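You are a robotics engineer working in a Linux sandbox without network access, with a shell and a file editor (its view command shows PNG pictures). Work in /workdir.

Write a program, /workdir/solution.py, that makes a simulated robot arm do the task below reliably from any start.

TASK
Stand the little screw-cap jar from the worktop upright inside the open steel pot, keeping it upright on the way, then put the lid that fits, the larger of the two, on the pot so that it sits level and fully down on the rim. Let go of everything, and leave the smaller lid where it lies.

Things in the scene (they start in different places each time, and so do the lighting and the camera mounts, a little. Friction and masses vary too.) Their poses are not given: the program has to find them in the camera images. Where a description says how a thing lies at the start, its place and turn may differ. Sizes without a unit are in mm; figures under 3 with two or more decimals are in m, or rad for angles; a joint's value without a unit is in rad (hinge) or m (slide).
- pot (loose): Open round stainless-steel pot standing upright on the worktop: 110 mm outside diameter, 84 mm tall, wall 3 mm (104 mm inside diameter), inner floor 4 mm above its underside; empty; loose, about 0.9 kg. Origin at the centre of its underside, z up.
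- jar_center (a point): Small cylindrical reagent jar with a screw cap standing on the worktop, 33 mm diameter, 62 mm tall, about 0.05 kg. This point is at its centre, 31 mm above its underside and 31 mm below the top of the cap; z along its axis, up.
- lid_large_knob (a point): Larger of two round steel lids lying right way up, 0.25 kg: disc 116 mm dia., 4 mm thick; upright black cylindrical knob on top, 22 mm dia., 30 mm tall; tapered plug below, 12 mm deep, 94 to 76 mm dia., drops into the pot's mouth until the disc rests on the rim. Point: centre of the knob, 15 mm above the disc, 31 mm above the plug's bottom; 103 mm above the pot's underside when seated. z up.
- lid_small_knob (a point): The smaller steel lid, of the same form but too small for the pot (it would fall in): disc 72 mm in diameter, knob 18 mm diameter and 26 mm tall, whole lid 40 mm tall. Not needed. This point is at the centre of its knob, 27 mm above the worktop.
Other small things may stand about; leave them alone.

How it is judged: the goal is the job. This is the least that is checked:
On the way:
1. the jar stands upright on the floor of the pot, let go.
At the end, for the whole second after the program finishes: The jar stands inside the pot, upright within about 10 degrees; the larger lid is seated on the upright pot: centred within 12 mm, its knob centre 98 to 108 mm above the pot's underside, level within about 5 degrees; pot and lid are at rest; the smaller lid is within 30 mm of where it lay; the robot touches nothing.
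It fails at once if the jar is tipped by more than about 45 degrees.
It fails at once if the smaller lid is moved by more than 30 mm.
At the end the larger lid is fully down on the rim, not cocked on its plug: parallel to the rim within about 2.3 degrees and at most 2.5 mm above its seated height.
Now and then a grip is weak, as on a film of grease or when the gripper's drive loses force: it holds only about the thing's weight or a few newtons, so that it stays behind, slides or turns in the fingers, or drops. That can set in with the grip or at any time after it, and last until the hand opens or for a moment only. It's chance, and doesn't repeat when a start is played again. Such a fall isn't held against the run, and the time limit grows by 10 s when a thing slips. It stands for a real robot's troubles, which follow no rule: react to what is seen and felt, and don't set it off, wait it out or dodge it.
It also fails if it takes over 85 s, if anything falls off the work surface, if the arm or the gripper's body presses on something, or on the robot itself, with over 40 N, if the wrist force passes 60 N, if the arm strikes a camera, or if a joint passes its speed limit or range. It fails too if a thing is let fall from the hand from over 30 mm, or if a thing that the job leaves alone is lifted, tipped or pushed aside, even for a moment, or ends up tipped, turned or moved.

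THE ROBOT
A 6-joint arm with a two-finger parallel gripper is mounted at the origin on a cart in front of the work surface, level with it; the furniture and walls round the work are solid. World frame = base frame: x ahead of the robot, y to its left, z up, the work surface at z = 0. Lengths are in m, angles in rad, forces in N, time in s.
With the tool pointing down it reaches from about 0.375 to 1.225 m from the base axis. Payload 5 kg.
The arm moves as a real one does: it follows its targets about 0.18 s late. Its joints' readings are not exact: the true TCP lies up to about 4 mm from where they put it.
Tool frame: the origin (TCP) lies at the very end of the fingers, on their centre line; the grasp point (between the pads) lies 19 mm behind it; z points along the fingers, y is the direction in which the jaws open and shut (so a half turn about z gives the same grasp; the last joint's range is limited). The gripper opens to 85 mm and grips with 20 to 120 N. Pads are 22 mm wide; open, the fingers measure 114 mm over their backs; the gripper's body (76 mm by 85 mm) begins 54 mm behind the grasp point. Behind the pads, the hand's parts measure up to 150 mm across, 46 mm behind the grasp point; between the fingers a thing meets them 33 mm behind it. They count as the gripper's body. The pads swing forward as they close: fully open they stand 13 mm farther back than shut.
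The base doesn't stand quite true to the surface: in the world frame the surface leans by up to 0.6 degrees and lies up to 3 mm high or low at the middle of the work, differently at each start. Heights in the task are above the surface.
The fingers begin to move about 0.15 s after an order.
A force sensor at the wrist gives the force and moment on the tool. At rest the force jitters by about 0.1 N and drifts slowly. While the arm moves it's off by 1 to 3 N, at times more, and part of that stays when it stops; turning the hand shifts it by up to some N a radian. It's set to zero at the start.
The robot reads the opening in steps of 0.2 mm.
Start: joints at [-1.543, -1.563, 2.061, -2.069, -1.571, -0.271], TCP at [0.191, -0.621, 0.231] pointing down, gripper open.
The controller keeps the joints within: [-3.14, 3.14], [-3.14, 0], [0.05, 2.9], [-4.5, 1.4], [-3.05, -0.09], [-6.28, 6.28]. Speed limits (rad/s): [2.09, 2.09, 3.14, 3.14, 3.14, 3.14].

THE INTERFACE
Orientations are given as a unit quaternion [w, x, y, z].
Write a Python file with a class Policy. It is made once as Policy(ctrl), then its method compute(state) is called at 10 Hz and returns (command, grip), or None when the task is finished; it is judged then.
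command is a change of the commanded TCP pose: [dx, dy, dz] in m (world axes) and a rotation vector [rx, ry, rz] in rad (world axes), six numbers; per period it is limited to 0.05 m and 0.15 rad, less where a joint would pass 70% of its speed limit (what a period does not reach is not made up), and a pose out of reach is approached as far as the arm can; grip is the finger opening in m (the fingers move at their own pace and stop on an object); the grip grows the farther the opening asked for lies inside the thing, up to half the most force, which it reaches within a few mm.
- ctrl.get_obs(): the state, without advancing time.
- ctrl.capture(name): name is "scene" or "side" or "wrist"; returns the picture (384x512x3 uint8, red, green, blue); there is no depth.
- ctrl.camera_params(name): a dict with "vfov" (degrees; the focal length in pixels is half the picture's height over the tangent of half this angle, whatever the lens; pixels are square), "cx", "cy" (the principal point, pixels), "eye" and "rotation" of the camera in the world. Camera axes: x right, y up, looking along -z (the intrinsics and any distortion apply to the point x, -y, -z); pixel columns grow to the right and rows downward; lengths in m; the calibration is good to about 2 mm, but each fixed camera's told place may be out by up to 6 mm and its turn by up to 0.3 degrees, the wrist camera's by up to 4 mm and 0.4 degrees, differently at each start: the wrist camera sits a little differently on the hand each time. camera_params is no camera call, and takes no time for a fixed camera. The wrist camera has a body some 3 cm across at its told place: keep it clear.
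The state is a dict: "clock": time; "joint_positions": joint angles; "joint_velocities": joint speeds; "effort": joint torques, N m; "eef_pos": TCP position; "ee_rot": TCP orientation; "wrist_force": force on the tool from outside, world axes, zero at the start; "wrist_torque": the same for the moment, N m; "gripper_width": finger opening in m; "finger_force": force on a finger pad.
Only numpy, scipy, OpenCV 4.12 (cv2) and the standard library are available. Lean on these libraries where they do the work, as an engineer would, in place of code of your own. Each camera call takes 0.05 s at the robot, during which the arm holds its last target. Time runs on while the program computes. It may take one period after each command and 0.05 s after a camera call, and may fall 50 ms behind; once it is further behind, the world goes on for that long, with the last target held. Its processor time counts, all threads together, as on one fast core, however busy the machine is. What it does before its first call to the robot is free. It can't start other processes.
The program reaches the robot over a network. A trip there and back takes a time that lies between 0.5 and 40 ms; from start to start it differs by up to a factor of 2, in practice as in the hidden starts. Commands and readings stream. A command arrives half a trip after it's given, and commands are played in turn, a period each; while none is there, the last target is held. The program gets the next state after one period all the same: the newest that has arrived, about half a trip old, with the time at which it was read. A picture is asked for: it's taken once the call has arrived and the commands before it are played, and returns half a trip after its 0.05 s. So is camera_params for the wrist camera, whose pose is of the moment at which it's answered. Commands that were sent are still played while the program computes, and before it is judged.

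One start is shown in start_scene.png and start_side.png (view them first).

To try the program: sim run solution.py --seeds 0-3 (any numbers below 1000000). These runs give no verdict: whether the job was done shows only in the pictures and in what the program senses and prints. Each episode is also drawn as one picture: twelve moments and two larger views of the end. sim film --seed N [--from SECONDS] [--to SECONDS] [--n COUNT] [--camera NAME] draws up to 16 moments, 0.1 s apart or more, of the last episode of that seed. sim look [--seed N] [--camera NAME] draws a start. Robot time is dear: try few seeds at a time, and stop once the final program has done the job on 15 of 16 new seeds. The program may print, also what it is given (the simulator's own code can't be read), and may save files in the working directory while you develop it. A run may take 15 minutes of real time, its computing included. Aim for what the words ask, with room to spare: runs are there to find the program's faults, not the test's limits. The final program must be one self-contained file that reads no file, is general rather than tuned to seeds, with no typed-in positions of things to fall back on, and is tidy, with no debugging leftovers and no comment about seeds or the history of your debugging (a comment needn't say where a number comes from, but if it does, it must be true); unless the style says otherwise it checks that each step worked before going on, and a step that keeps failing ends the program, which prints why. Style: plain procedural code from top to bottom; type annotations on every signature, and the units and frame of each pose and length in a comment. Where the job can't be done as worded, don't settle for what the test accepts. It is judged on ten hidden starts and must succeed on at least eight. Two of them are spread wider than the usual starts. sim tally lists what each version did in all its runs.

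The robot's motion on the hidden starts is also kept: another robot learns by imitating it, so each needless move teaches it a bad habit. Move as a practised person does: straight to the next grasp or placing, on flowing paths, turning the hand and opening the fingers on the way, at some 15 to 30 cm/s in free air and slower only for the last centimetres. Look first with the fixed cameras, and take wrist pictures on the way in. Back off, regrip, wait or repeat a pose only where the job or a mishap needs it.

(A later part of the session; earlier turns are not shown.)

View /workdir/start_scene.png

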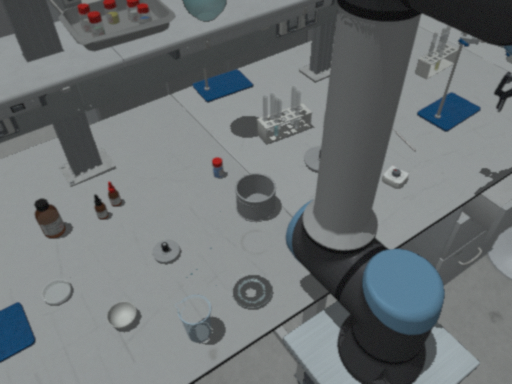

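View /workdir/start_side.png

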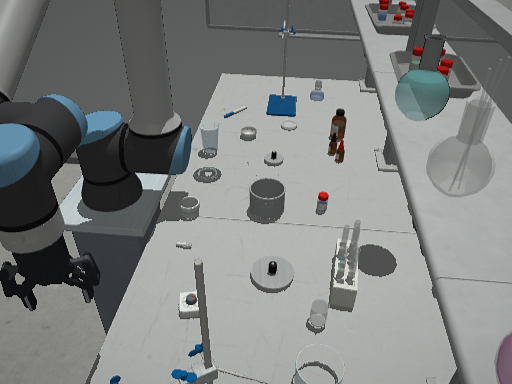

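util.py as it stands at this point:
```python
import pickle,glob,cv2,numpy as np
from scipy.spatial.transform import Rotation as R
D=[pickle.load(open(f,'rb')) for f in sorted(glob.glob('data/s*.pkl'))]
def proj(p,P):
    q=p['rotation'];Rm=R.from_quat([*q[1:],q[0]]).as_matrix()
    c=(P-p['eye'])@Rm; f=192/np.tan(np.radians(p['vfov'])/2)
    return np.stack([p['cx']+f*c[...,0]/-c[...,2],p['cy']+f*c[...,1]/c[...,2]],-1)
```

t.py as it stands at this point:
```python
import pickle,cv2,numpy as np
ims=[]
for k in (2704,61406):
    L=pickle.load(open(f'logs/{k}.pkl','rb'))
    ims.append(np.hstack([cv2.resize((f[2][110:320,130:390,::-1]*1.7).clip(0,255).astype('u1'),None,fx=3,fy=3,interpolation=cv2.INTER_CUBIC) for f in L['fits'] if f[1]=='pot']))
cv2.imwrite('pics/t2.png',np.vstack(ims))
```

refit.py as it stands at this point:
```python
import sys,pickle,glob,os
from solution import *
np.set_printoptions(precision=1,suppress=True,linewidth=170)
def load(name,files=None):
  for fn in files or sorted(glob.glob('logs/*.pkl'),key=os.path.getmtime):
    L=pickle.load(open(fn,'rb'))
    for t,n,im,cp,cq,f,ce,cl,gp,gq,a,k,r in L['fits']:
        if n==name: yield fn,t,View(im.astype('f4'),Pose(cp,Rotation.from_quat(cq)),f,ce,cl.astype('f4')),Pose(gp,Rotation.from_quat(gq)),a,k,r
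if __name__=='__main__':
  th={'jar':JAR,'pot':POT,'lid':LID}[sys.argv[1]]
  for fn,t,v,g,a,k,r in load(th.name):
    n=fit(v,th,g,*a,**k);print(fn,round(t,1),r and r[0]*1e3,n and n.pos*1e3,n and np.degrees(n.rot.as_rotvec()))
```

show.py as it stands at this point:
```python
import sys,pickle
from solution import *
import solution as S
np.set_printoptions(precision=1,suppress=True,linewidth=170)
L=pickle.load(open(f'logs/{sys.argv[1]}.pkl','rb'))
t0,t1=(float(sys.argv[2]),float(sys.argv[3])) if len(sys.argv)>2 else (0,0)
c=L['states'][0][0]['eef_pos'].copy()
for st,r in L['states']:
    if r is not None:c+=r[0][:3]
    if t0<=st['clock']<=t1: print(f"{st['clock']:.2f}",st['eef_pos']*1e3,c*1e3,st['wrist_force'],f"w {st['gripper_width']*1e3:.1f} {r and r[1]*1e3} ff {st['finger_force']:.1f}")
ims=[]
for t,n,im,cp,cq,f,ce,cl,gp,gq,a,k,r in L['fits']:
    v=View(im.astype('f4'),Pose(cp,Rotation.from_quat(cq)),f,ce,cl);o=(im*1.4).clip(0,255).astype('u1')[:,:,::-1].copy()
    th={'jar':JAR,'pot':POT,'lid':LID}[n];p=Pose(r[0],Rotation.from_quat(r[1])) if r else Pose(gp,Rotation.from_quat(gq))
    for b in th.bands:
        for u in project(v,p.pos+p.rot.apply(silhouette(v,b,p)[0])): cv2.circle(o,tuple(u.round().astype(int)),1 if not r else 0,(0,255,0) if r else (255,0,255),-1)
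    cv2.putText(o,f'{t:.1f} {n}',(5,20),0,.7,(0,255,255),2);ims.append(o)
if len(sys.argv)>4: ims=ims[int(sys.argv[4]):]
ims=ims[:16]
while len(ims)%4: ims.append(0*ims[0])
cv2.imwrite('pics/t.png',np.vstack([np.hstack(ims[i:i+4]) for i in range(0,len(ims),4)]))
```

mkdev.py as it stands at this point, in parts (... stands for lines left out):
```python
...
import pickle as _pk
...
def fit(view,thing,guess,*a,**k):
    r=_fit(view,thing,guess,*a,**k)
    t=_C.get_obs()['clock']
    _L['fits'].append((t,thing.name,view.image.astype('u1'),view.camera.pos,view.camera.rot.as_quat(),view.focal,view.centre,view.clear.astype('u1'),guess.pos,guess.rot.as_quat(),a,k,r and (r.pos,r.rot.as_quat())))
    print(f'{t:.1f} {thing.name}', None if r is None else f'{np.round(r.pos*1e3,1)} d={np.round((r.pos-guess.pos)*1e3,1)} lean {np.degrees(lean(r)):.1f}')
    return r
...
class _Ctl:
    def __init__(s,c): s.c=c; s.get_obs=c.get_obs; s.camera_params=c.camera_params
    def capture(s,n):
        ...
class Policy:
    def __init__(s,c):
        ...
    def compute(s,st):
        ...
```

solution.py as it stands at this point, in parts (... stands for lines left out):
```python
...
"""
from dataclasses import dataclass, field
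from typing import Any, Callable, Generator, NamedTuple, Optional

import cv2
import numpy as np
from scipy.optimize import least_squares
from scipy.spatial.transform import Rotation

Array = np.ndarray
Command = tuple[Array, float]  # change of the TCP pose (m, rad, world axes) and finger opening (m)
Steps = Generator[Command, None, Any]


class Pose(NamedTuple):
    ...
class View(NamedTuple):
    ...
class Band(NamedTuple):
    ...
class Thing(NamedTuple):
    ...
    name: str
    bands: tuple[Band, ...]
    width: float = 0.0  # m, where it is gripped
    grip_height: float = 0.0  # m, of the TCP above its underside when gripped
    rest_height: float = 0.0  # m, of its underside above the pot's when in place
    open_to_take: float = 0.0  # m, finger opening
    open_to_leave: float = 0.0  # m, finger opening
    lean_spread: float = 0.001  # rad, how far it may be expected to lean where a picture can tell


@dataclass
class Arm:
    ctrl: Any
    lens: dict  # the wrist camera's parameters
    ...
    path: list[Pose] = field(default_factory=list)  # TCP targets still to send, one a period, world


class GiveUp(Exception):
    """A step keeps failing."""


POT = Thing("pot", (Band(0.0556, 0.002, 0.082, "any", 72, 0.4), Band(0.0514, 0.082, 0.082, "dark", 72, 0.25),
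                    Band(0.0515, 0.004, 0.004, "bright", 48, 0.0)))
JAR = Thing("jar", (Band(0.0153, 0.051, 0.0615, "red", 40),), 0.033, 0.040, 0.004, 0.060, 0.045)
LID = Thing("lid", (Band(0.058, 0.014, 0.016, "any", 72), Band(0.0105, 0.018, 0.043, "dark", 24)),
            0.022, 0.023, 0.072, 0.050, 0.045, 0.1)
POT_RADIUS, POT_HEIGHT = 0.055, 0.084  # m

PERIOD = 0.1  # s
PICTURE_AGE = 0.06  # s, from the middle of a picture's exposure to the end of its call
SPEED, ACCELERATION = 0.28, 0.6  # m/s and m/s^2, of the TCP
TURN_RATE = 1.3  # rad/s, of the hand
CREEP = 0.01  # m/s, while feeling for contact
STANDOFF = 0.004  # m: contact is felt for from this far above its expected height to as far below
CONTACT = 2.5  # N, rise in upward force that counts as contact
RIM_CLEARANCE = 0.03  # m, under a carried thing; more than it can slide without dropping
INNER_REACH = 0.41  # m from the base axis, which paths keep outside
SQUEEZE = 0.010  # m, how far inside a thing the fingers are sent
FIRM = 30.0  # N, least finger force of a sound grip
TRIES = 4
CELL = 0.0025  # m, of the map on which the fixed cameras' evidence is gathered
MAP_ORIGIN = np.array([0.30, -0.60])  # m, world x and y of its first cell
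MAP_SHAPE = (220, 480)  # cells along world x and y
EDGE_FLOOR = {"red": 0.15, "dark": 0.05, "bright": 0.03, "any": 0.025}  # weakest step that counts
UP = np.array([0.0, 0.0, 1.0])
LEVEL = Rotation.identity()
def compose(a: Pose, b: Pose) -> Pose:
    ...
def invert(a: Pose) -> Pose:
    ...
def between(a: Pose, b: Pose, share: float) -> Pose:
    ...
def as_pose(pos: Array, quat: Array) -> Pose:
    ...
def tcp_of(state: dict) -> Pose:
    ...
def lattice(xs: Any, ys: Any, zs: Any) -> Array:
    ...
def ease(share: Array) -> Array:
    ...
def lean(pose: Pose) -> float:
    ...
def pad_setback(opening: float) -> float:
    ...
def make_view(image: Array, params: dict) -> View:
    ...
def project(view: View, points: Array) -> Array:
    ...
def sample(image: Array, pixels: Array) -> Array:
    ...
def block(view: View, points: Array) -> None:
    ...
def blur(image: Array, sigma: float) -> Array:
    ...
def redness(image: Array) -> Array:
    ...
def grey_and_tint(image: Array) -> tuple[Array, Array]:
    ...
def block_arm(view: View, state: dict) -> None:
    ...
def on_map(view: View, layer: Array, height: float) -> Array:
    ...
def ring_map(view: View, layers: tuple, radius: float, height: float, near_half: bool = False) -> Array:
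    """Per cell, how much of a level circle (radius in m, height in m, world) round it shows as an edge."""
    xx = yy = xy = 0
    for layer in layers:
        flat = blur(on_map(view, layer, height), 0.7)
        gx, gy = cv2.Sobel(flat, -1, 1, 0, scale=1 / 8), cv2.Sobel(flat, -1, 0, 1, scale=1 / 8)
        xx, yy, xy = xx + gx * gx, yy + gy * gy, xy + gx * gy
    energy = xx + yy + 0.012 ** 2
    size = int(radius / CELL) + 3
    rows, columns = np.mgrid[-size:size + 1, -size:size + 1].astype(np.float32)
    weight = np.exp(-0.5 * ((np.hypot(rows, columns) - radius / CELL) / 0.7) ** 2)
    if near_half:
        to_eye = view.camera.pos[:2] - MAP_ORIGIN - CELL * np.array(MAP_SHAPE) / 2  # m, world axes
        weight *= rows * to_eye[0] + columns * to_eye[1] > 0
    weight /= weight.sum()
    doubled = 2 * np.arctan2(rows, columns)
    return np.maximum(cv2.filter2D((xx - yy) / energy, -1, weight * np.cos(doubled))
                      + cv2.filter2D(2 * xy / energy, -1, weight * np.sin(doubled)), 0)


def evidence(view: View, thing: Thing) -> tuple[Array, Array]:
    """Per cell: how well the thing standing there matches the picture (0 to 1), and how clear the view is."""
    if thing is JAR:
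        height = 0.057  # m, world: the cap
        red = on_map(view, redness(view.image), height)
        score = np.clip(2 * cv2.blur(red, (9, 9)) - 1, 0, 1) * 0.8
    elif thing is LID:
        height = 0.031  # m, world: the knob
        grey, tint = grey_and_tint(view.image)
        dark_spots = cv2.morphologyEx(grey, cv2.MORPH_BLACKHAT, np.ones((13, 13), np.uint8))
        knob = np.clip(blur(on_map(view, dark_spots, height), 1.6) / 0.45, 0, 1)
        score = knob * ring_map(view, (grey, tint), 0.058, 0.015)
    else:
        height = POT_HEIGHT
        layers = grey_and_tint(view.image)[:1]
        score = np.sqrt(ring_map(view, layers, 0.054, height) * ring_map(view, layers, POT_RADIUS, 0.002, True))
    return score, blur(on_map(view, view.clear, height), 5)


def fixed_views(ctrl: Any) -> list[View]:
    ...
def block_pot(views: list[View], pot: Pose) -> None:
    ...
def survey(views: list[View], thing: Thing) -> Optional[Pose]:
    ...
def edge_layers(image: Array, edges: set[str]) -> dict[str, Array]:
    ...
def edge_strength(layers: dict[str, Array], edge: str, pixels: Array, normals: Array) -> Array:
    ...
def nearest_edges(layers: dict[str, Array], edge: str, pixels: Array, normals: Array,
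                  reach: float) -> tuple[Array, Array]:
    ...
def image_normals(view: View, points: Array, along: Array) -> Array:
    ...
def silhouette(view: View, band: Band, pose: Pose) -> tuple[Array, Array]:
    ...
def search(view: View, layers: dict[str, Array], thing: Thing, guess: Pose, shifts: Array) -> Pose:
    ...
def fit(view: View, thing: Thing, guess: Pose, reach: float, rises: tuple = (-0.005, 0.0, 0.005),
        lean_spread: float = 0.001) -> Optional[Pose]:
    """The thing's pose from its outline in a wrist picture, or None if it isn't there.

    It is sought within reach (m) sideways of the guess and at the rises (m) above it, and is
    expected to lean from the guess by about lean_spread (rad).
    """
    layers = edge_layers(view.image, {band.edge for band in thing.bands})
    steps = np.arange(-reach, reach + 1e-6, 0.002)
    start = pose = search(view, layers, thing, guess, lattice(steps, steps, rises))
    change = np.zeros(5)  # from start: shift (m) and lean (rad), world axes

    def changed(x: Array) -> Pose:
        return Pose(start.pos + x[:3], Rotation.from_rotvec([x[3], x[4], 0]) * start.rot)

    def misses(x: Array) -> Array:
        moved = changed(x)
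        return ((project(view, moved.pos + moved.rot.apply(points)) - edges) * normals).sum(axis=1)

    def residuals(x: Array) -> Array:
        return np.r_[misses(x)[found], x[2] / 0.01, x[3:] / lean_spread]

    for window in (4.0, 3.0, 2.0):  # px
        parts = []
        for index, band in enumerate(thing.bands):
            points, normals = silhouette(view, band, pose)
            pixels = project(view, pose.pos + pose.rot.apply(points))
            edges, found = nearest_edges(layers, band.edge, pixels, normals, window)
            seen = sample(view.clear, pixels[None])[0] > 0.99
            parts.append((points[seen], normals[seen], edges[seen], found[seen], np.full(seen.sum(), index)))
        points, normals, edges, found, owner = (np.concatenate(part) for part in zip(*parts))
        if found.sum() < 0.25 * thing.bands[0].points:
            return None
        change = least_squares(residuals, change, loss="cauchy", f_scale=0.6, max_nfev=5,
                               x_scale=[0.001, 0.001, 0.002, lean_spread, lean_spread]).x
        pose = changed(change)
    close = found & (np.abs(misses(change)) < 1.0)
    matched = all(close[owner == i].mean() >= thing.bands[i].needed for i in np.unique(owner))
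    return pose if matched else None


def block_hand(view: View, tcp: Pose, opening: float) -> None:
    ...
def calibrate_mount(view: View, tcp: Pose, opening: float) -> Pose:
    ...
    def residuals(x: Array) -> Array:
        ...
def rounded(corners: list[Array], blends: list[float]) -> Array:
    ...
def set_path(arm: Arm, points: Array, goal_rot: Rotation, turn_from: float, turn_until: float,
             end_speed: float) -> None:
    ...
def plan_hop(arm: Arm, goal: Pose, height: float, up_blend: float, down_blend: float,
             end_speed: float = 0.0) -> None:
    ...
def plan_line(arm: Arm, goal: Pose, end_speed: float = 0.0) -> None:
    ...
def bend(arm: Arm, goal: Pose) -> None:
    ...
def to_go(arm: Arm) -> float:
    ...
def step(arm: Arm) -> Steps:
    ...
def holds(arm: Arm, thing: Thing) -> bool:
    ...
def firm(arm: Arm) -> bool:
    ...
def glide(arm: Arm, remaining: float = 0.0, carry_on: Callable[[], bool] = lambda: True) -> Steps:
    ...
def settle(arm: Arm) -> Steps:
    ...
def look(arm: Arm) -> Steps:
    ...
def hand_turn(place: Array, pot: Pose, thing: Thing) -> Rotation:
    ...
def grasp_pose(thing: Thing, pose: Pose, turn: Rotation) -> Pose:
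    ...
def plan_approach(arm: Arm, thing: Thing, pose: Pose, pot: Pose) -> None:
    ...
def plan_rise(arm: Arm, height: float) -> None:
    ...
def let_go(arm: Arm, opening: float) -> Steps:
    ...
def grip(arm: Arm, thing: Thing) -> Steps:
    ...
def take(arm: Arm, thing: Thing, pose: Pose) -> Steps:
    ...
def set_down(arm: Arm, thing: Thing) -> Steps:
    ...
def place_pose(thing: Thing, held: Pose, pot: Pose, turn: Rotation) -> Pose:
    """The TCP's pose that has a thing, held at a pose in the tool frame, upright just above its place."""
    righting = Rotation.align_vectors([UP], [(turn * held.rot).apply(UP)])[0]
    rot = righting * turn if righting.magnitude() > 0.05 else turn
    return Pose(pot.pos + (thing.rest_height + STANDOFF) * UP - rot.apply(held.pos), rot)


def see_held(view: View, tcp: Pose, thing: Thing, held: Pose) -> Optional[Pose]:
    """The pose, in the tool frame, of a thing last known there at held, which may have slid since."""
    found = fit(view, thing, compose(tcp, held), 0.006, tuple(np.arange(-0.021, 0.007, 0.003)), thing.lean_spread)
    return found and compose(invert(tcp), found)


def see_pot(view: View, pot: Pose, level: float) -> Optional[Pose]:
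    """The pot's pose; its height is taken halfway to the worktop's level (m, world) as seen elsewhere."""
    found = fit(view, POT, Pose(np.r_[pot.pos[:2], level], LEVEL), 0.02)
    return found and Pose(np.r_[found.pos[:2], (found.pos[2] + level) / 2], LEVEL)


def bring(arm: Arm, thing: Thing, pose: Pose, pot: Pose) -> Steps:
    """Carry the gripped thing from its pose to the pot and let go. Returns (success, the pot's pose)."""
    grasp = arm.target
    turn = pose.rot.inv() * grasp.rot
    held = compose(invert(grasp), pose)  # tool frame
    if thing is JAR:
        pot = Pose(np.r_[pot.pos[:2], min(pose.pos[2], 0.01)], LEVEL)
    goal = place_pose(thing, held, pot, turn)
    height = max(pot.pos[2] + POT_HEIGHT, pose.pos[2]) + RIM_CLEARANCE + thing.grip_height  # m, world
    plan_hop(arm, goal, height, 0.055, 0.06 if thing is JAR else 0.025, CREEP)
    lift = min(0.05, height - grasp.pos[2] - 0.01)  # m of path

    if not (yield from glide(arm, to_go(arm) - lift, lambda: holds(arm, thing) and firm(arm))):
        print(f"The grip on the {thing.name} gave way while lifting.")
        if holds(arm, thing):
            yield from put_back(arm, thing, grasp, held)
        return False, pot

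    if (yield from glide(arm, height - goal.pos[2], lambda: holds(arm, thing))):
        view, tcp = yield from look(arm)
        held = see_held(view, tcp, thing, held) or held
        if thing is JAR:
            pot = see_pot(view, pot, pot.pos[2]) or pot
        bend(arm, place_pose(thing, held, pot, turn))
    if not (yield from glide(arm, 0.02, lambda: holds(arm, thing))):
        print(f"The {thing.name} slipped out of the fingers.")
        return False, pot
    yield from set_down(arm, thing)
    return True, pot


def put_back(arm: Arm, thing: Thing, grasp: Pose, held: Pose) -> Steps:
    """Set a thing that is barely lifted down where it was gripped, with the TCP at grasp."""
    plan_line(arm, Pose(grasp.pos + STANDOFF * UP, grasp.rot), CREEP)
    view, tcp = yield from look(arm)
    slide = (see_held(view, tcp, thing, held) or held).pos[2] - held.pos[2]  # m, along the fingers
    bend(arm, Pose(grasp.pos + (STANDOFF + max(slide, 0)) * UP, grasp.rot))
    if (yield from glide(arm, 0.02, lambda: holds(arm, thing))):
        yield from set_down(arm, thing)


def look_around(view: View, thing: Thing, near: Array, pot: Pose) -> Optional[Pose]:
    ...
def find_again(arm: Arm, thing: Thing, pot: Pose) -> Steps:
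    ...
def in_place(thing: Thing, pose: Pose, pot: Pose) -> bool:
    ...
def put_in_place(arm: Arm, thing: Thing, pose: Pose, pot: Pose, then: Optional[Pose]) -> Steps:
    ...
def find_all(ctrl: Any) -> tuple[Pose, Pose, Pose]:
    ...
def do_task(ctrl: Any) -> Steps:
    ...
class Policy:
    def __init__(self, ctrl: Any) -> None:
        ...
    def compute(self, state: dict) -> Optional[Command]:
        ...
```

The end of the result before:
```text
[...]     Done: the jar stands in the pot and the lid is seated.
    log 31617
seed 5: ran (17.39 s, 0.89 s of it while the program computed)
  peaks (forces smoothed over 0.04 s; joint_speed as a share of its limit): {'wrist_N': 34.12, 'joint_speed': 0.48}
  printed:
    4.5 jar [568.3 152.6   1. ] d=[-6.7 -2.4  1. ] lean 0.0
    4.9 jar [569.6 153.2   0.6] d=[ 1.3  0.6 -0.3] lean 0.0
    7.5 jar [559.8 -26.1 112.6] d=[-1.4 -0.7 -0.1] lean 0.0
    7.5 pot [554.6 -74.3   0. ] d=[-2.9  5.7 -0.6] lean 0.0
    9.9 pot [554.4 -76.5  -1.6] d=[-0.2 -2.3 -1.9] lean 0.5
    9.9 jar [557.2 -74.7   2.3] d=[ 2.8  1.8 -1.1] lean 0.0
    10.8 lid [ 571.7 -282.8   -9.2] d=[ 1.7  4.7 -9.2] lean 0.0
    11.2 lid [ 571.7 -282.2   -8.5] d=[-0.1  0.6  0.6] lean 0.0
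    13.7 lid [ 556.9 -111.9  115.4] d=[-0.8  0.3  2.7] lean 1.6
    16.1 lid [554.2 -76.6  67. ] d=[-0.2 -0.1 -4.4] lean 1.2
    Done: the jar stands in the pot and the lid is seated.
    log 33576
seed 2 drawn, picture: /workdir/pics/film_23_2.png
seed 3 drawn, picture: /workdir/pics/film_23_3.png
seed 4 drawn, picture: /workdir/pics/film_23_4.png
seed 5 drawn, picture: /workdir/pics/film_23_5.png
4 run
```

```bash
cd /workdir; python3 - <<'E'
s=open('solution.py').read()
s=s.replace("lean_spread: float = 0.001","lean_spread: float = 0.0")
s=s.replace("change = np.zeros(5)  # from start: shift (m) and lean (rad), world axes","change = np.zeros(5)  # from start, world axes: shift (mm) and lean (in units of lean_spread)")
s=s.replace("Pose(start.pos + x[:3], Rotation.from_rotvec([x[3], x[4], 0]) * start.rot)","Pose(start.pos + x[:3] / 1000, Rotation.from_rotvec(lean_spread * np.r_[x[3:], 0]) * start.rot)")
s=s.replace("x[2] / 0.01, x[3:] / lean_spread]","x[2] / 10, x[3:]]")
s=s.replace('''max_nfev=5,
                               x_scale=[0.001, 0.001, 0.002, lean_spread, lean_spread]).x''','''max_nfev=5).x''')
open('solution.py','w').write(s)
E
cat > stat.py <<'E'
import sys,pickle,glob,os,numpy as np
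np.set_printoptions(precision=1,suppress=True,linewidth=200)
for fn in sorted(glob.glob('logs/*.pkl'),key=os.path.getmtime)[-int(sys.argv[1]):]:
    S=pickle.load(open(fn,'rb'))['states'];t=np.array([s['clock'] for s,_ in S]);dt=np.diff(t)
    print(fn,'gaps',[(round(float(a),1),round(float(b),2)) for a,b in zip(t,dt) if b>.125])
    for i in range(1,len(S)-1):
        if S[i][1][1]>S[i-1][1][1]+.005 and S[i-1][1][1]<.03:
            print('   z',np.array([s['eef_pos'][2] for s,_ in S[i-9:i+3]])*1e3,' F',np.array([s['wrist_force'][2] for s,_ in S[i-9:i+3]]))
E
mv stat.py lstat.py; python3 lstat.py 4; python3 refit.py pot; python3 refit.py lid
```

```text
logs/53254.pkl gaps [(0.0, 1.18), (3.1, 0.17), (3.4, 0.17), (6.3, 0.17), (8.4, 0.17), (9.0, 0.17), (9.4, 0.17), (11.8, 0.17)]
   z [92.8 76.8 64.7 56.1 50.1 46.3 44.1 42.7 41.6 41.  40.9 41.1]  F [-1.1 -1.6 -1.3 -0.9 -1.2 -1.1 -0.7 -0.9 -0.8 20.4 29.5 -0. ]
   z [106.3 101.   97.4  95.4  94.   92.9  91.9  90.8  89.8  88.8  88.5  88.1]  F [-3.  -3.3 -3.3 -3.1 -3.1 -3.  -2.9 -3.  -3.  -2.6 17.1 -0. ]
logs/33576.pkl gaps [(0.0, 1.18), (4.4, 0.17), (4.8, 0.16), (7.3, 0.16), (9.8, 0.17), (10.6, 0.17), (11.0, 0.17), (13.6, 0.17)]
   z [60.8 54.8 51.  48.7 47.4 46.2 45.2 44.2 43.2 42.9 42.7 42. ]  F [-0.8 -0.6 -0.9 -0.5 -0.5 -0.5 -0.4 -0.4 -0.3 20.1 32.9  0.2]
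   z [109.2 102.9  98.5  95.9  94.4  93.3  92.3  91.3  90.2  89.3  88.3  88. ]  F [-3.2 -3.2 -3.  -2.8 -3.  -2.6 -2.7 -2.7 -2.3 -2.6  1.3  0.3]
logs/31617.pkl gaps [(0.0, 0.81), (3.7, 0.17), (4.1, 0.16), (6.7, 0.17), (8.8, 0.17), (10.1, 0.16), (10.4, 0.17), (13.5, 0.16)]
   z [115.4  96.9  81.   69.   60.5  54.7  50.9  48.7  47.3  46.3  46.2  46.4]  F [-0.6 -1.2 -0.9 -1.1 -0.9 -0.7 -0.8 -0.8 -0.7 12.2 22.1 -0.2]
   z [119.6 112.3 106.7 102.9 100.8  99.4  98.2  97.2  96.2  95.2  95.1  95.2]  F [-2.3 -2.6 -2.4 -2.3 -2.4 -2.2 -2.1 -2.  -1.9  5.5 15.5  0. ]
logs/68407.pkl gaps [(0.0, 0.93), (3.4, 0.17), (3.8, 0.17), (6.1, 0.17), (8.1, 0.17), (9.3, 0.17), (9.7, 0.17), (12.6, 0.17)]
   z [114.8  95.7  79.   66.2  57.   50.7  46.6  44.3  42.9  42.3  42.3  42.4]  F [-0.3 -1.4 -1.2 -1.4 -0.7 -0.4 -0.8 -0.5 -0.5 23.1 31.8  0.2]
   z [109.1 103.2  99.2  96.9  95.4  94.3  93.2  92.2  91.2  90.2  89.7  89.3]  F [-2.7 -3.  -2.6 -2.6 -2.4 -2.6 -2.4 -2.6 -2.4 -2.5 12.3  0.2]
logs/61406.pkl 6.8 [508.3  66.7  -0.1] [508.1  66.8   0.4] [0. 0. 0.]
logs/61406.pkl 8.9 [505.3  65.   -3. ] [505.   64.9  -3.7] [-0.  0.  0.]
logs/2704.pkl 7.6 [549.7  80.   11.3] None None
logs/2704.pkl 10.6 [548.1  74.2   5. ] [549.7  77.6   2. ] [-0.  0.  0.]
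logs/53254.pkl 6.5 [449.7 -37.2  -3.9] [449.7 -37.2  -3.9] [0. 0. 0.]
logs/53254.pkl 8.5 None None None
logs/33576.pkl 7.5 [554.6 -74.3   0. ] [554.6 -74.3   0. ] [0. 0. 0.]
logs/33576.pkl 9.9 [554.4 -76.5  -1.6] [554.3 -77.1  -1.4] [0. 0. 0.]
logs/31617.pkl 6.9 [437.7 -63.6   3.3] [437.7 -63.6   3.3] [0. 0. 0.]
logs/31617.pkl 9.0 [437.1 -62.8   2.3] [437.  -62.8   2.4] [0. 0. 0.]
logs/68407.pkl 6.2 [459.9  64.9  -0.3] [459.9  64.9  -0.3] [0. 0. 0.]
logs/68407.pkl 8.3 [460.1  64.4   0.2] [460.1  64.    0.1] [0. 0. 0.]
logs/61406.pkl 9.8 [413.9 290.4  -3.5] [414.  290.4  -3.5] [0. 0. 0.]
logs/61406.pkl 10.2 [414.4 291.4  -2.4] [414.4 291.4  -2.4] [-0.  0.  0.]
logs/61406.pkl 11.8 [413.7 290.9  29.9] [413.7 290.9  29.9] [-1.6  1.3 -0. ]
logs/61406.pkl 13.0 [492.5  99.8 109.8] [492.6  99.9 109.6] [-1.4  0.6 -0. ]
logs/61406.pkl 15.1 [505.9  64.7  68.2] [505.8  64.7  68.2] [-0.4  1.7  0. ]
logs/2704.pkl 11.2 [ 503.3 -104.7   -0.5] [ 503.3 -104.8   -0.6] [0. 0. 0.]
logs/2704.pkl 11.7 [ 502.3 -104.4    2. ] [ 502.2 -104.4    2. ] [0. 0. 0.]
logs/2704.pkl 13.2 [ 501.7 -104.3   31.7] [ 501.7 -104.3   31.7] [-0.7  0.2 -0. ]
logs/2704.pkl 14.2 [540.3  39.9 116.5] [540.3  39.9 116.4] [0.7 0.6 0. ]
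logs/2704.pkl 16.8 [547.8  73.8  71.9] [547.8  73.8  72. ] [-0.   1.2  0. ]
logs/53254.pkl 9.2 [553.6  57.6  -5.3] [553.6  57.6  -5.3] [0. 0. 0.]
logs/53254.pkl 9.6 [554.1  57.3  -5. ] [554.1  57.3  -5. ] [-0.  0.  0.]
logs/53254.pkl 11.9 [473.3 -16.8 109.5] [473.3 -16.8 109.5] [-1.   0.3  0. ]
logs/53254.pkl 14.3 [450.5 -37.6  65.1] [450.5 -37.6  65.1] [-0.3  0.6  0. ]
logs/33576.pkl 10.8 [ 571.7 -282.8   -9.2] [ 571.7 -282.8   -9.2] [0. 0. 0.]
logs/33576.pkl 11.2 [ 571.7 -282.2   -8.5] [ 571.7 -282.2   -8.5] [0. 0. 0.]
logs/33576.pkl 13.7 [ 556.9 -111.9  115.4] [ 557.  -112.   115.4] [-1.   1.2  0. ]
logs/33576.pkl 16.1 [554.2 -76.6  67. ] [554.2 -76.6  67. ] [0.3 1.2 0. ]
logs/31617.pkl 10.2 [533.3 256.2  -1.2] [533.3 256.2  -1.2] [0. 0. 0.]
logs/31617.pkl 10.6 [534.3 257.9  -0.9] [534.3 257.9  -0.9] [-0.  0.  0.]
logs/31617.pkl 13.7 [447.7 -30.5 116.3] [447.7 -30.6 116.4] [-1.3  0.9 -0. ]
logs/31617.pkl 15.9 [437.7 -62.8  72. ] [437.7 -62.7  72. ] [-0.4  1.4  0. ]
logs/68407.pkl 9.5 [ 596.7 -208.5   -6. ] [ 596.6 -208.4   -5.9] [0. 0. 0.]
logs/68407.pkl 9.8 [ 596.7 -208.    -6.9] [ 596.6 -208.    -6.7] [0. 0. 0.]
logs/68407.pkl 12.8 [475.2  35.6 114.5] [475.2  35.6 114.5] [-0.4  0.9  0. ]
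logs/68407.pkl 15.2 [460.6  64.3  67.9] [460.6  64.3  67.9] [0.2 0.9 0. ]
```

```bash
cd /workdir; cat > t.py <<'E'
from refit import *
import solution as S, time
cv2.setNumThreads(1)
ims=[]
for fn,t,v,g,a,k,r in load('pot',['logs/53254.pkl','logs/2704.pkl']):
    th=POT._replace(bands=tuple(b._replace(needed=0) for b in POT.bands))
    p=fit(v,th,g,*a,**k);print(fn,t,p.pos*1e3)
    L=edge_layers(v.image,{'any'});o=(v.image*1.7).clip(0,255).astype('u1')[:,:,::-1];o=cv2.resize(o,None,fx=3,fy=3,interpolation=cv2.INTER_CUBIC)
    for b in th.bands:
        P,N=silhouette(v,b,p);px=project(v,p.pos+P);e,f=nearest_edges(L,b.edge,px,N,2.);c=f&(np.linalg.norm(e-px,axis=1)<1);seen=sample(v.clear,px[None])[0]>.99;print(c[seen].mean())
        for u,ok in zip(px,c):cv2.circle(o,tuple((u*3+1).round().astype(int)),2,(0,255,0) if ok else (0,0,255),-1)
    ims.append(o[150:950,350:1250])
cv2.imwrite('pics/t.png',np.vstack([np.hstack(ims[:2]),np.hstack(ims[2:])]))
LD=[x for x in load('lid') if x[-1] is not None]
for dr,dl,kr,kl,kh in [(.058,.014,.0105,.018,.043),(.0574,.014,.0105,.018,.043),(.0574,.013,.0105,.018,.045),(.0574,.015,.0105,.018,.045),(.0574,.014,.0105,.020,.045),(.0574,.014,.010,.018,.046),(.0574,.014,.011,.018,.045),(.0574,.014,.0105,.020,.043)]:
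    th=LID._replace(bands=(Band(dr,dl,.016,'any',72),Band(kr,kl,kh,'dark',24)));o=[]
    for fn,t,v,g,a,k,r in LD:
        p=fit(v,th,Pose(r[0],LEVEL),.002,(0,),.1)
        if p:o.append(np.r_[(p.pos-r[0])*1e3,np.degrees(p.rot.as_rotvec()[:2])])
    print(dr,dl,kr,kl,kh,len(o),np.mean(o,0),np.std(o,0))
from util import D
import cProfile,pstats
d=D[0]
def go():
    m=calibrate_mount(make_view(*d['wrist']),tcp_of(d['st']),d['st']['gripper_width'])
    views=[make_view(*d[n]) for n in('scene','side')]
    for th in (POT,JAR,LID):survey(views,th)
cProfile.run('go()','/tmp/p');pstats.Stats('/tmp/p').sort_stats('tottime').print_stats(8)
E
python3 t.py
```

View /workdir/pics/t.png

```text
logs/53254.pkl 6.475 [449.7 -37.2  -3.9]
0.7619047619047619
0.375
0.4166666666666667
logs/53254.pkl 8.5417 [449.5 -36.7  -3.9]
0.9215686274509803
0.17647058823529413
0.3181818181818182
logs/2704.pkl 7.5833 [551.2  80.5   3.5]
0.8461538461538461
0.1875
0.625
logs/2704.pkl 10.55 [549.7  77.6   2. ]
0.8867924528301887
0.5094339622641509
0.45652173913043476
0.058 0.014 0.0105 0.018 0.043 25 [-0.3 -0.1  0.4 -0.3  1. ] [0.3 0.2 0.5 0.8 0.4]
0.0574 0.014 0.0105 0.018 0.043 26 [-1.  -0.2  2.5 -0.4  0.9] [0.3 0.4 0.7 0.7 0.4]
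0.0574 0.013 0.0105 0.018 0.045 26 [-0.6 -0.1  1.4 -0.  -0.1] [0.3 0.3 0.8 0.5 0.4]
0.0574 0.015 0.0105 0.018 0.045 26 [-0.8 -0.1  1.6 -0.1 -0. ] [0.3 0.4 0.8 0.5 0.4]
0.0574 0.014 0.0105 0.02 0.045 26 [-0.8 -0.1  1.5  0.  -0.1] [0.3 0.4 0.9 0.4 0.4]
0.0574 0.014 0.01 0.018 0.046 26 [-0.8 -0.1  1.5  0.  -0.1] [0.3 0.4 0.9 0.4 0.4]
0.0574 0.014 0.011 0.018 0.045 22 [-0.6 -0.1  1.3  0.  -0.4] [0.4 0.3 0.8 0.7 0.7]
0.0574 0.014 0.0105 0.02 0.043 25 [-1.  -0.2  2.2 -0.1  0.6] [0.4 0.5 1.  0.5 0.5]
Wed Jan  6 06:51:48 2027    /tmp/p

         3348 function calls (3343 primitive calls) in 0.409 seconds

   Ordered by: internal time
   List reduced from 256 to 8 due to restriction <8>

   ncalls  tottime  percall  cumtime  percall filename:lineno(function)
       12    0.308    0.026    0.308    0.026 {filter2D}
       25    0.020    0.001    0.020    0.001 {GaussianBlur}
       18    0.018    0.001    0.018    0.001 {warpPerspective}
       43    0.011    0.000    0.011    0.000 /workdir/solution.py:148(project)
        7    0.008    0.001    0.008    0.001 {split}
        6    0.008    0.001    0.331    0.055 /workdir/solution.py:205(ring_map)
       54    0.005    0.000    0.005    0.000 {method 'astype' of 'numpy.ndarray' objects}
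        4    0.004    0.001    0.010    0.002 /workdir/solution.py:174(grey_and_tint)
```

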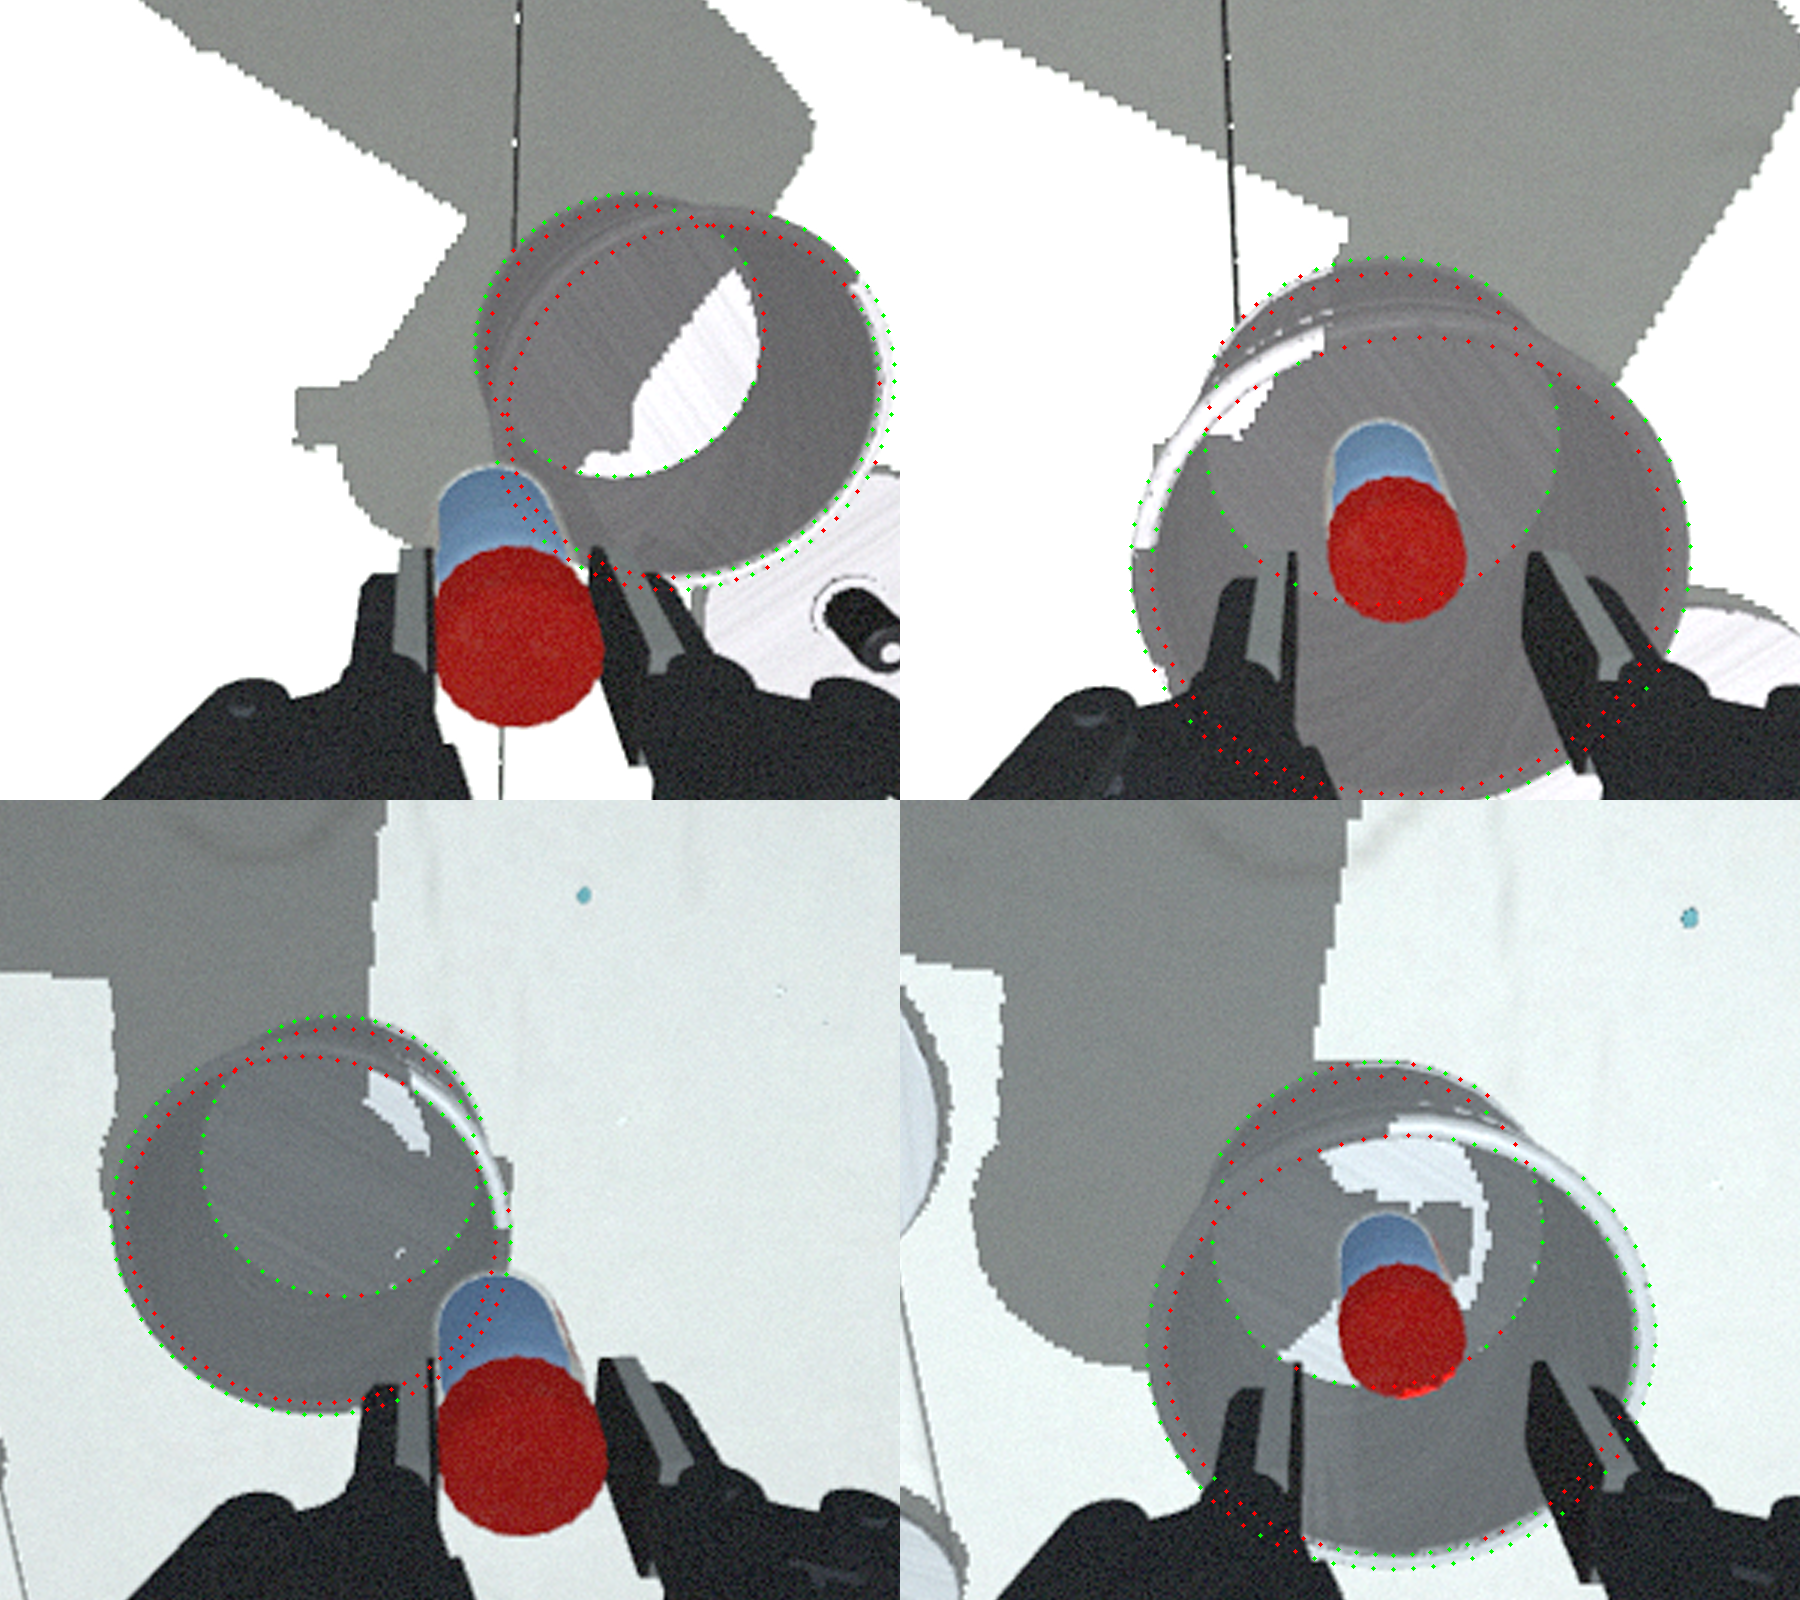

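```bash
cd /workdir; python3 - <<'E'
s=open('solution.py').read()
s=s.replace('"any", 72, 0.4), Band(0.0514, 0.082, 0.082, "dark", 72, 0.25)','"any", 72), Band(0.0514, 0.082, 0.082, "dark", 72, 0.0)')
s=s.replace('Band(0.058, 0.014, 0.016, "any", 72), Band(0.0105, 0.018, 0.043, "dark", 24)','Band(0.0573, 0.014, 0.016, "any", 72), Band(0.0104, 0.019, 0.045, "dark", 24)')
s=s.replace('''    doubled = 2 * np.arctan2(rows, columns)
    return np.maximum(cv2.filter2D((xx - yy) / energy, -1, weight * np.cos(doubled))
                      + cv2.filter2D(2 * xy / energy, -1, weight * np.sin(doubled)), 0)''','''    ring = weight * np.exp(2j * np.arctan2(rows, columns))  # doubled angles: an edge's sign doesn't matter
    return np.maximum(correlate((xx - yy + 2j * xy) / energy, ring, "same", "fft").real, 0)''')
s=s.replace("from scipy.spatial","from scipy.signal import correlate\nfrom scipy.spatial")
a=s.index('def see_held');b=s.index('def see_pot')
s=s[:a]+'''def see_held(view: View, tcp: Pose, thing: Thing, held: Pose) -> Pose:
    """The pose in the tool frame of a thing gripped at held, which may have slid or turned since."""
    found = fit(view, thing, compose(tcp, held), 0.006, tuple(np.arange(-0.021, 0.007, 0.003)), thing.lean_spread)
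    if not found:
        return held
    seen = compose(invert(tcp), found)
    if seen.pos[2] - held.pos[2] > 0.003:
        print(f"The {thing.name} has slid in the fingers.")
        return seen
    return Pose(np.r_[seen.pos[:2], held.pos[2]], seen.rot)  # the grip's depth is known better than it is seen


'''+s[b:]
s=s.replace("(see_held(view, tcp, thing, held) or held).pos[2]","see_held(view, tcp, thing, held).pos[2]").replace("see_held(view, tcp, thing, held) or held","see_held(view, tcp, thing, held)").replace("STANDOFF + max(slide, 0)","STANDOFF + slide")
s=s.replace('''    if thing is JAR:
        pot = Pose(np.r_[pot.pos[:2], min(pose.pos[2], 0.01)], LEVEL)
''','''    if pose.pos[2] < 0.02:  # taken off the worktop, which tells that surface's level
        pot = Pose(np.r_[pot.pos[:2], pose.pos[2] if thing is JAR else (pose.pos[2] + pot.pos[2]) / 2], LEVEL)
''')
s=s.replace("CREEP = 0.01 ","CREEP = 0.008 ")
s=s.replace("    return r\n_P","    return r\n_P")
open('solution.py','w').write(s)
E
python3 surv.py 2>&1 | head -4; sed -i "s/np.round(r.pos\*1e3,1)/np.round(r.pos*1e3,1).tolist()/" mkdev.py; python3 mkdev.py;  sim run dev.py --seeds 6-11; python3 lstat.py 6
```

```text
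[ WARN:0@3.607] global loadsave.cpp:1063 imwrite_ Unsupported depth image for selected encoder is fallbacked to CV_8U.
pot 0.512 +0.060 0.71/0.29@0.49,+0.09 0.84*1.0 0.85*1.0 | jar 0.652 +0.172 0.67/0.38@0.76,+0.31 0.79*1.0 0.79*1.0 | lid 0.422 +0.293 0.69/0.16@0.42,+0.26 0.83*1.0 0.76*1.0 0.25 [  86.8  -14.6 -141.7]
pot 0.550 +0.073 0.66/0.20@0.77,-0.14 0.90*1.0 0.63*1.0 | jar 0.600 +0.345 0.69/0.28@0.76,+0.31 0.78*1.0 0.80*1.0 | lid 0.502 -0.105 0.64/0.21@0.35,-0.43 0.72*1.0 0.77*1.0 0.22 [  87.6  -18.5 -141.4]
pot 0.458 -0.045 0.68/0.19@0.56,-0.05 0.75*1.0 0.86*1.0 | jar 0.508 -0.362 0.61/0.36@0.77,+0.30 0.00*0.0 0.80*1.0 | lid 0.562 +0.052 0.71/0.25@0.36,-0.42 0.84*1.0 0.82*1.0 0.21 [  85.   -17.3 -140.7]
seed 6: ran (17.35 s, 0.23 s of it while the program computed)
  peaks (forces smoothed over 0.04 s; joint_speed as a share of its limit): {'wrist_N': 18.65, 'joint_speed': 0.49}
  printed:
    3.7 jar [556.3, 92.7, 2.8] d=[-16.2  -4.8   2.8] lean 0.0
    4.1 jar [558.9, 95.7, 1.1] d=[ 2.6  3.  -1.7] lean 0.0
    6.3 jar [486.9, 26.0, 114.4] d=[-2.5 -0.9  1.9] lean 0.0
    6.3 pot [442.3, -8.1, 3.0] d=[-10.2  -0.6   1.9] lean 0.0
    8.7 pot [441.5, -7.8, 2.2] d=[-0.8  0.3  0.1] lean 0.0
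    8.7 jar [444.3, -8.3, 7.2] d=[ 2.8 -0.4  1.1] lean 0.0
    10.3 lid [555.9, -399.0, -2.5] d=[-6.6 -4.  -2.5] lean 0.0
    10.6 lid [553.6, -399.2, 1.6] d=[-2.3 -0.2  4.1] lean 0.0
    13.9 lid [452.0, -41.4, 113.5] d=[ 0.4 -0.1 -1.7] lean 0.5
    16.1 lid [442.2, -8.3, 73.0] d=[ 0.6 -0.4 -0.9] lean 0.4
    Done: the jar stands in the pot and the lid is seated.
    log 55404
seed 7: ran (15.82 s, 0.35 s of it while the program computed)
  peaks (forces smoothed over 0.04 s; joint_speed as a share of its limit): {'wrist_N': 13.16, 'joint_speed': 0.52}
  printed:
    2.7 jar [577.6, -381.9, 1.1] d=[-7.4  3.1  1.1] lean 0.0
    3.1 jar [581.2, -381.0, -0.4] d=[ 3.6  0.8 -1.5] lean 0.0
    6.4 jar [475.2, -15.9, 112.1] d=[-1.6 -0.9  0.1] lean 0.0
    6.4 pot [460.7, 38.8, 1.3] d=[ 0.7 -1.2  1.7] lean 0.0
    8.5 pot [459.5, 40.7, -0.5] d=[-1.2  1.9 -0.9] lean 0.0
    8.5 jar [462.9, 39.3, 3.3] d=[ 3.4 -1.5 -0.7] lean 0.0
    9.3 lid [672.2, -4.4, 4.1] d=[-5.3 -1.9  4.1] lean 0.0
    9.7 lid [675.5, -5.7, 2.7] d=[ 3.3 -1.3 -1.4] lean 0.0
    12.4 lid [489.7, 34.8, 111.9] d=[ 1.1  0.3 -2.7] lean 0.5
    14.5 lid [459.8, 40.6, 71.8] d=[ 0.3 -0.2 -1.6] lean 0.6
    Done: the jar stands in the pot and the lid is seated.
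    log 89353
seed 8: ran (16.77 s, 0.37 s of it while the program computed)
  peaks (forces smoothed over 0.04 s; joint_speed as a share of its limit): {'wrist_N': 20.39, 'joint_speed': 0.54}
  printed:
    3.3 jar [611.8, -109.8, -4.2] d=[-10.7   7.7  -4.2] lean 0.0
    3.6 jar [611.2, -110.5, -3.6] d=[-0.6 -0.7  0.6] lean 0.0
    6.1 jar [510.3, 0.6, 110.8] d=[-2.6 -0.6  3.3] lean 0.0
    6.1 pot [469.0, 49.3, -0.3] d=[-11.   11.8   3.3] lean 0.0
    8.5 pot [468.8, 48.7, -0.2] d=[-0.2 -0.6  1.8] lean 0.0
    8.5 jar [470.7, 49.5, 4.2] d=[1.9 0.8 1.3] lean 0.0
    9.7 lid [597.3, -216.4, -4.5] d=[-7.7  8.6 -4.5] lean 0.0
    10.1 lid [596.6, -216.1, -4.1] d=[-0.7  0.3  0.4] lean 0.0
    12.9 lid [483.8, 16.0, 113.3] d=[-1.1 -0.3  2.3] lean 0.3
    15.5 lid [470.0, 49.0, 69.4] d=[ 1.2  0.3 -0.1] lean 0.2
    Done: the jar stands in the pot and the lid is seated.
    log 18398
seed 9: ran (16.05 s, 0.28 s of it while the program computed)
  peaks (forces smoothed over 0.04 s; joint_speed as a share of its limit): {'wrist_N': 20.95, 'joint_speed': 0.56}
  printed:
    3.0 jar [592.7, -157.8, -3.3] d=[-2.3 -2.8 -3.3] lean 0.0
    3.4 jar [594.3, -157.0, -3.8] d=[ 1.6  0.9 -0.5] lean 0.0
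    5.7 jar [519.9, -67.6, 111.1] d=[-2.6 -0.9  3.9] lean 0.0
    5.7 pot [494.2, -30.0, 0.0] d=[1.7 0.  3.8] lean 0.0
    8.3 pot [494.0, -28.8, -2.3] d=[-0.2  1.1 -0.4] lean 0.0
    8.3 jar [496.2, -29.9, 2.8] d=[ 2.2 -1.   0.8] lean 0.0
    9.5 lid [647.0, 214.3, -6.6] d=[-0.5 -3.2 -6.6] lean 0.0
    9.8 lid [646.0, 214.0, -3.0] d=[-1.  -0.3  3.7] lean 0.0
    12.7 lid [513.2, -1.4, 109.2] d=[ 1.3 -0.1 -1.6] lean 0.9
    14.8 lid [493.8, -29.0, 69.7] d=[-0.2 -0.2  0.3] lean 0.8
    Done: the jar stands in the pot and the lid is seated.
    log 73323
seed 10: ran (20.23 s, 0.36 s of it while the program computed)
  peaks (forces smoothed over 0.04 s; joint_speed as a share of its limit): {'wrist_N': 17.19, 'joint_speed': 0.47}
  printed:
    4.0 jar [607.0, 160.3, 2.1] d=[-10.5  -4.7   2.1] lean 0.0
    4.3 jar [609.8, 163.5, 0.7] d=[ 2.7  3.1 -1.4] lean 0.0
    6.9 jar [473.8, 46.1, 113.6] d=[-1.9 -0.5  1.2] lean 0.0
    7.0 pot [433.8, 8.7, 2.3] d=[-3.7 -6.3  1.6] lean 0.0
    9.3 pot [433.0, 9.1, 1.2] d=[-0.9  0.4 -0.3] lean 0.0
    9.3 jar [435.8, 8.2, 5.9] d=[ 2.8 -0.9  0.5] lean 0.0
    10.4 lid [476.0, -273.2, -0.3] d=[-1.5 -5.7 -0.3] lean 0.0
    10.8 lid [475.2, -273.7, 0.6] d=[-0.8 -0.5  0.9] lean 0.0
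    The grip on the lid gave way while lifting.
    12.3 lid [475.6, -273.8, 29.0] d=[ 0.5 -0.3 -4.8] lean 1.1
    The lid has slid in the fingers.
    14.0 lid [474.9, -274.0, -0.4] d=[-0.4 -0.2 -1.4] lean 0.4
    14.1 lid [475.1, -274.1, -0.4] d=[ 0.2 -0.1 -0. ] lean 0.0
    16.8 lid [438.8, -25.0, 112.9] d=[ 0.3 -0.2 -0.8] lean 0.9
    18.9 lid [433.4, 8.9, 71.5] d=[ 0.5 -0.2 -0.7] lean 0.6
    Done: the jar stands in the pot and the lid is seated.
    log 69489
seed 11: ran (16.98 s, 0.33 s of it while the program computed)
  peaks (forces smoothed over 0.04 s; joint_speed as a share of its limit): {'wrist_N': 26.22, 'joint_speed': 0.47}
  printed:
    4.3 jar [486.5, 280.8, -10.8] d=[  1.5   3.3 -10.8] lean 0.0
    4.6 jar [484.8, 278.5, -6.4] d=[-1.7 -2.3  4.5] lean 0.0
    7.3 jar [432.2, 87.4, 108.4] d=[-3.4 -0.9  3.6] lean 0.0
    7.3 pot [423.3, 48.2, -5.4] d=[0.8 5.7 1. ] lean 0.0
    9.7 pot [421.4, 47.7, -3.4] d=[-1.9 -0.5  2.4] lean 0.0
    9.7 jar [426.0, 48.6, 1.9] d=[4.6 0.8 2.6] lean 0.0
    10.4 lid [599.4, 30.8, -6.9] d=[-0.6  0.8 -6.9] lean 0.0
    10.8 lid [599.0, 30.1, -6.5] d=[-0.4 -0.7  0.3] lean 0.0
    13.2 lid [455.2, 43.9, 109.6] d=[-0.5 -0.3  1.2] lean 0.4
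    15.7 lid [422.2, 48.2, 64.8] d=[ 0.9  0.5 -1.6] lean 0.7
    Done: the jar stands in the pot and the lid is seated.
    log 69957
seed 6 drawn, picture: /workdir/pics/film_29_6.png
seed 7 drawn, picture: /workdir/pics/film_29_7.png
seed 8 drawn, picture: /workdir/pics/film_29_8.png
seed 9 drawn, picture: /workdir/pics/film_29_9.png
seed 10 drawn, picture: /workdir/pics/film_29_10.png
seed 11 drawn, picture: /workdir/pics/film_29_11.png
6 run
logs/89353.pkl gaps [(0.0, 0.58), (2.6, 0.16), (2.9, 0.16), (6.2, 0.16), (6.4, 0.15), (8.3, 0.16), (9.2, 0.16), (9.5, 0.17), (12.2, 0.17)]
   z [115.5  97.5  81.4  69.2  60.5  54.6  50.9  48.9  47.6  46.7  46.5  46.8]  F [ 0.8 -1.2 -0.9 -1.  -1.  -0.7 -0.6 -0.4 -0.2  3.2 14.1  0.4]
   z [125.8 117.9 111.  105.8 102.5 100.5  99.3  98.4  97.6  96.9  96.8  97. ]  F [-2.8 -3.6 -3.7 -3.4 -3.4 -3.  -3.  -3.1 -3.1  7.3 13.2 -0.1]
logs/55404.pkl gaps [(0.0, 0.53), (3.5, 0.16), (3.9, 0.17), (6.2, 0.17), (8.5, 0.17), (10.1, 0.17), (10.5, 0.17), (13.7, 0.17)]
   z [69.8 61.6 55.9 52.4 50.4 49.2 48.3 47.5 46.7 45.9 45.8 46.1]  F [-0.5 -0.2 -0.5 -0.3 -0.4 -0.2 -0.2 -0.3 -0.2 10.5 16.9 -0. ]
   z [127.7 119.6 112.2 106.7 103.1 101.1  99.9  98.9  98.1  97.7  97.7  97.8]  F [-2.6 -3.3 -3.2 -3.  -3.1 -2.7 -2.8 -2.7 -2.8 13.  18.8  0.2]
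logs/18398.pkl gaps [(0.0, 0.59), (3.1, 0.17), (3.5, 0.17), (5.9, 0.17), (8.3, 0.17), (9.6, 0.17), (9.9, 0.17), (12.8, 0.16)]
   z [57.2 51.7 48.3 46.4 45.2 44.3 43.4 42.6 41.8 41.  40.9 41.1]  F [-1.4 -0.8 -0.5 -0.5 -0.5 -0.7 -0.8 -0.6  0.   7.1 15.1  0.2]
   z [102.2  98.7  96.6  95.4  94.5  93.7  92.9  92.1  91.3  90.9  90.9  91. ]  F [-3.2 -2.8 -2.9 -2.7 -2.7 -2.5 -2.8 -2.9 -2.9 13.9 20.2  0.1]
logs/73323.pkl gaps [(0.0, 0.56), (2.9, 0.16), (3.2, 0.17), (5.6, 0.16), (8.1, 0.16), (9.3, 0.16), (9.7, 0.17), (12.5, 0.17)]
   z [51.7 48.3 46.4 45.3 44.4 43.5 42.7 41.9 41.1 40.6 40.5 40.7]  F [-1.1 -1.  -0.6 -0.8 -0.6 -0.6 -0.7 -0.6 -0.9 14.1 20.8 -0.2]
   z [128.9 122.8 114.8 107.6 102.2  98.7  96.7  95.5  94.6  93.8  93.8  94. ]  F [-1.7 -2.9 -2.5 -2.6 -2.9 -2.5 -2.6 -2.6 -2.5  6.3 12.6 -0.2]
logs/69489.pkl gaps [(0.0, 0.5), (3.8, 0.16), (4.2, 0.17), (6.7, 0.17), (6.9, 0.16), (9.2, 0.17), (10.2, 0.17), (10.6, 0.17), (12.2, 0.17), (13.8, 0.3), (16.6, 0.16)]
   z [69.2 61.  55.4 51.9 49.9 48.7 47.8 47.  46.1 45.5 45.4 45.6]  F [-1.1 -0.6 -0.7 -0.4 -0.4 -0.2 -0.2 -0.2 -0.2 11.5 17.6 -0. ]
   z [79.2 67.8 56.5 47.6 41.4 37.  34.2 32.5 31.4 30.6 30.4 30.7]  F [-2.3 -3.1 -3.5 -3.2 -3.5 -3.1 -3.  -3.  -3.1  3.8 14.8  0.1]
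   z [125.6 117.5 110.4 105.  101.5  99.5  98.3  97.4  96.5  95.8  95.7  95.9]  F [-2.6 -3.4 -3.2 -3.  -3.2 -2.9 -3.2 -3.3 -3.3  5.4 11.4  0.1]
logs/69957.pkl gaps [(0.0, 0.62), (4.1, 0.16), (4.5, 0.16), (7.1, 0.16), (9.5, 0.16), (10.2, 0.16), (10.6, 0.16), (13.1, 0.16)]
   z [61.4 53.4 47.9 44.4 42.5 41.3 40.4 39.5 38.7 38.3 38.2 38.4]  F [-0.8 -1.  -0.7 -0.6 -0.6 -0.4 -0.3 -0.4 -0.6 18.3 26.3  0.2]
   z [99.2 95.6 93.6 92.4 91.5 90.7 89.9 89.1 88.3 87.6 87.5 87.6]  F [-2.8 -2.8 -2.7 -2.7 -2.4 -2.6 -2.4 -2.5 -2.5  9.  15.4  0.3]
```

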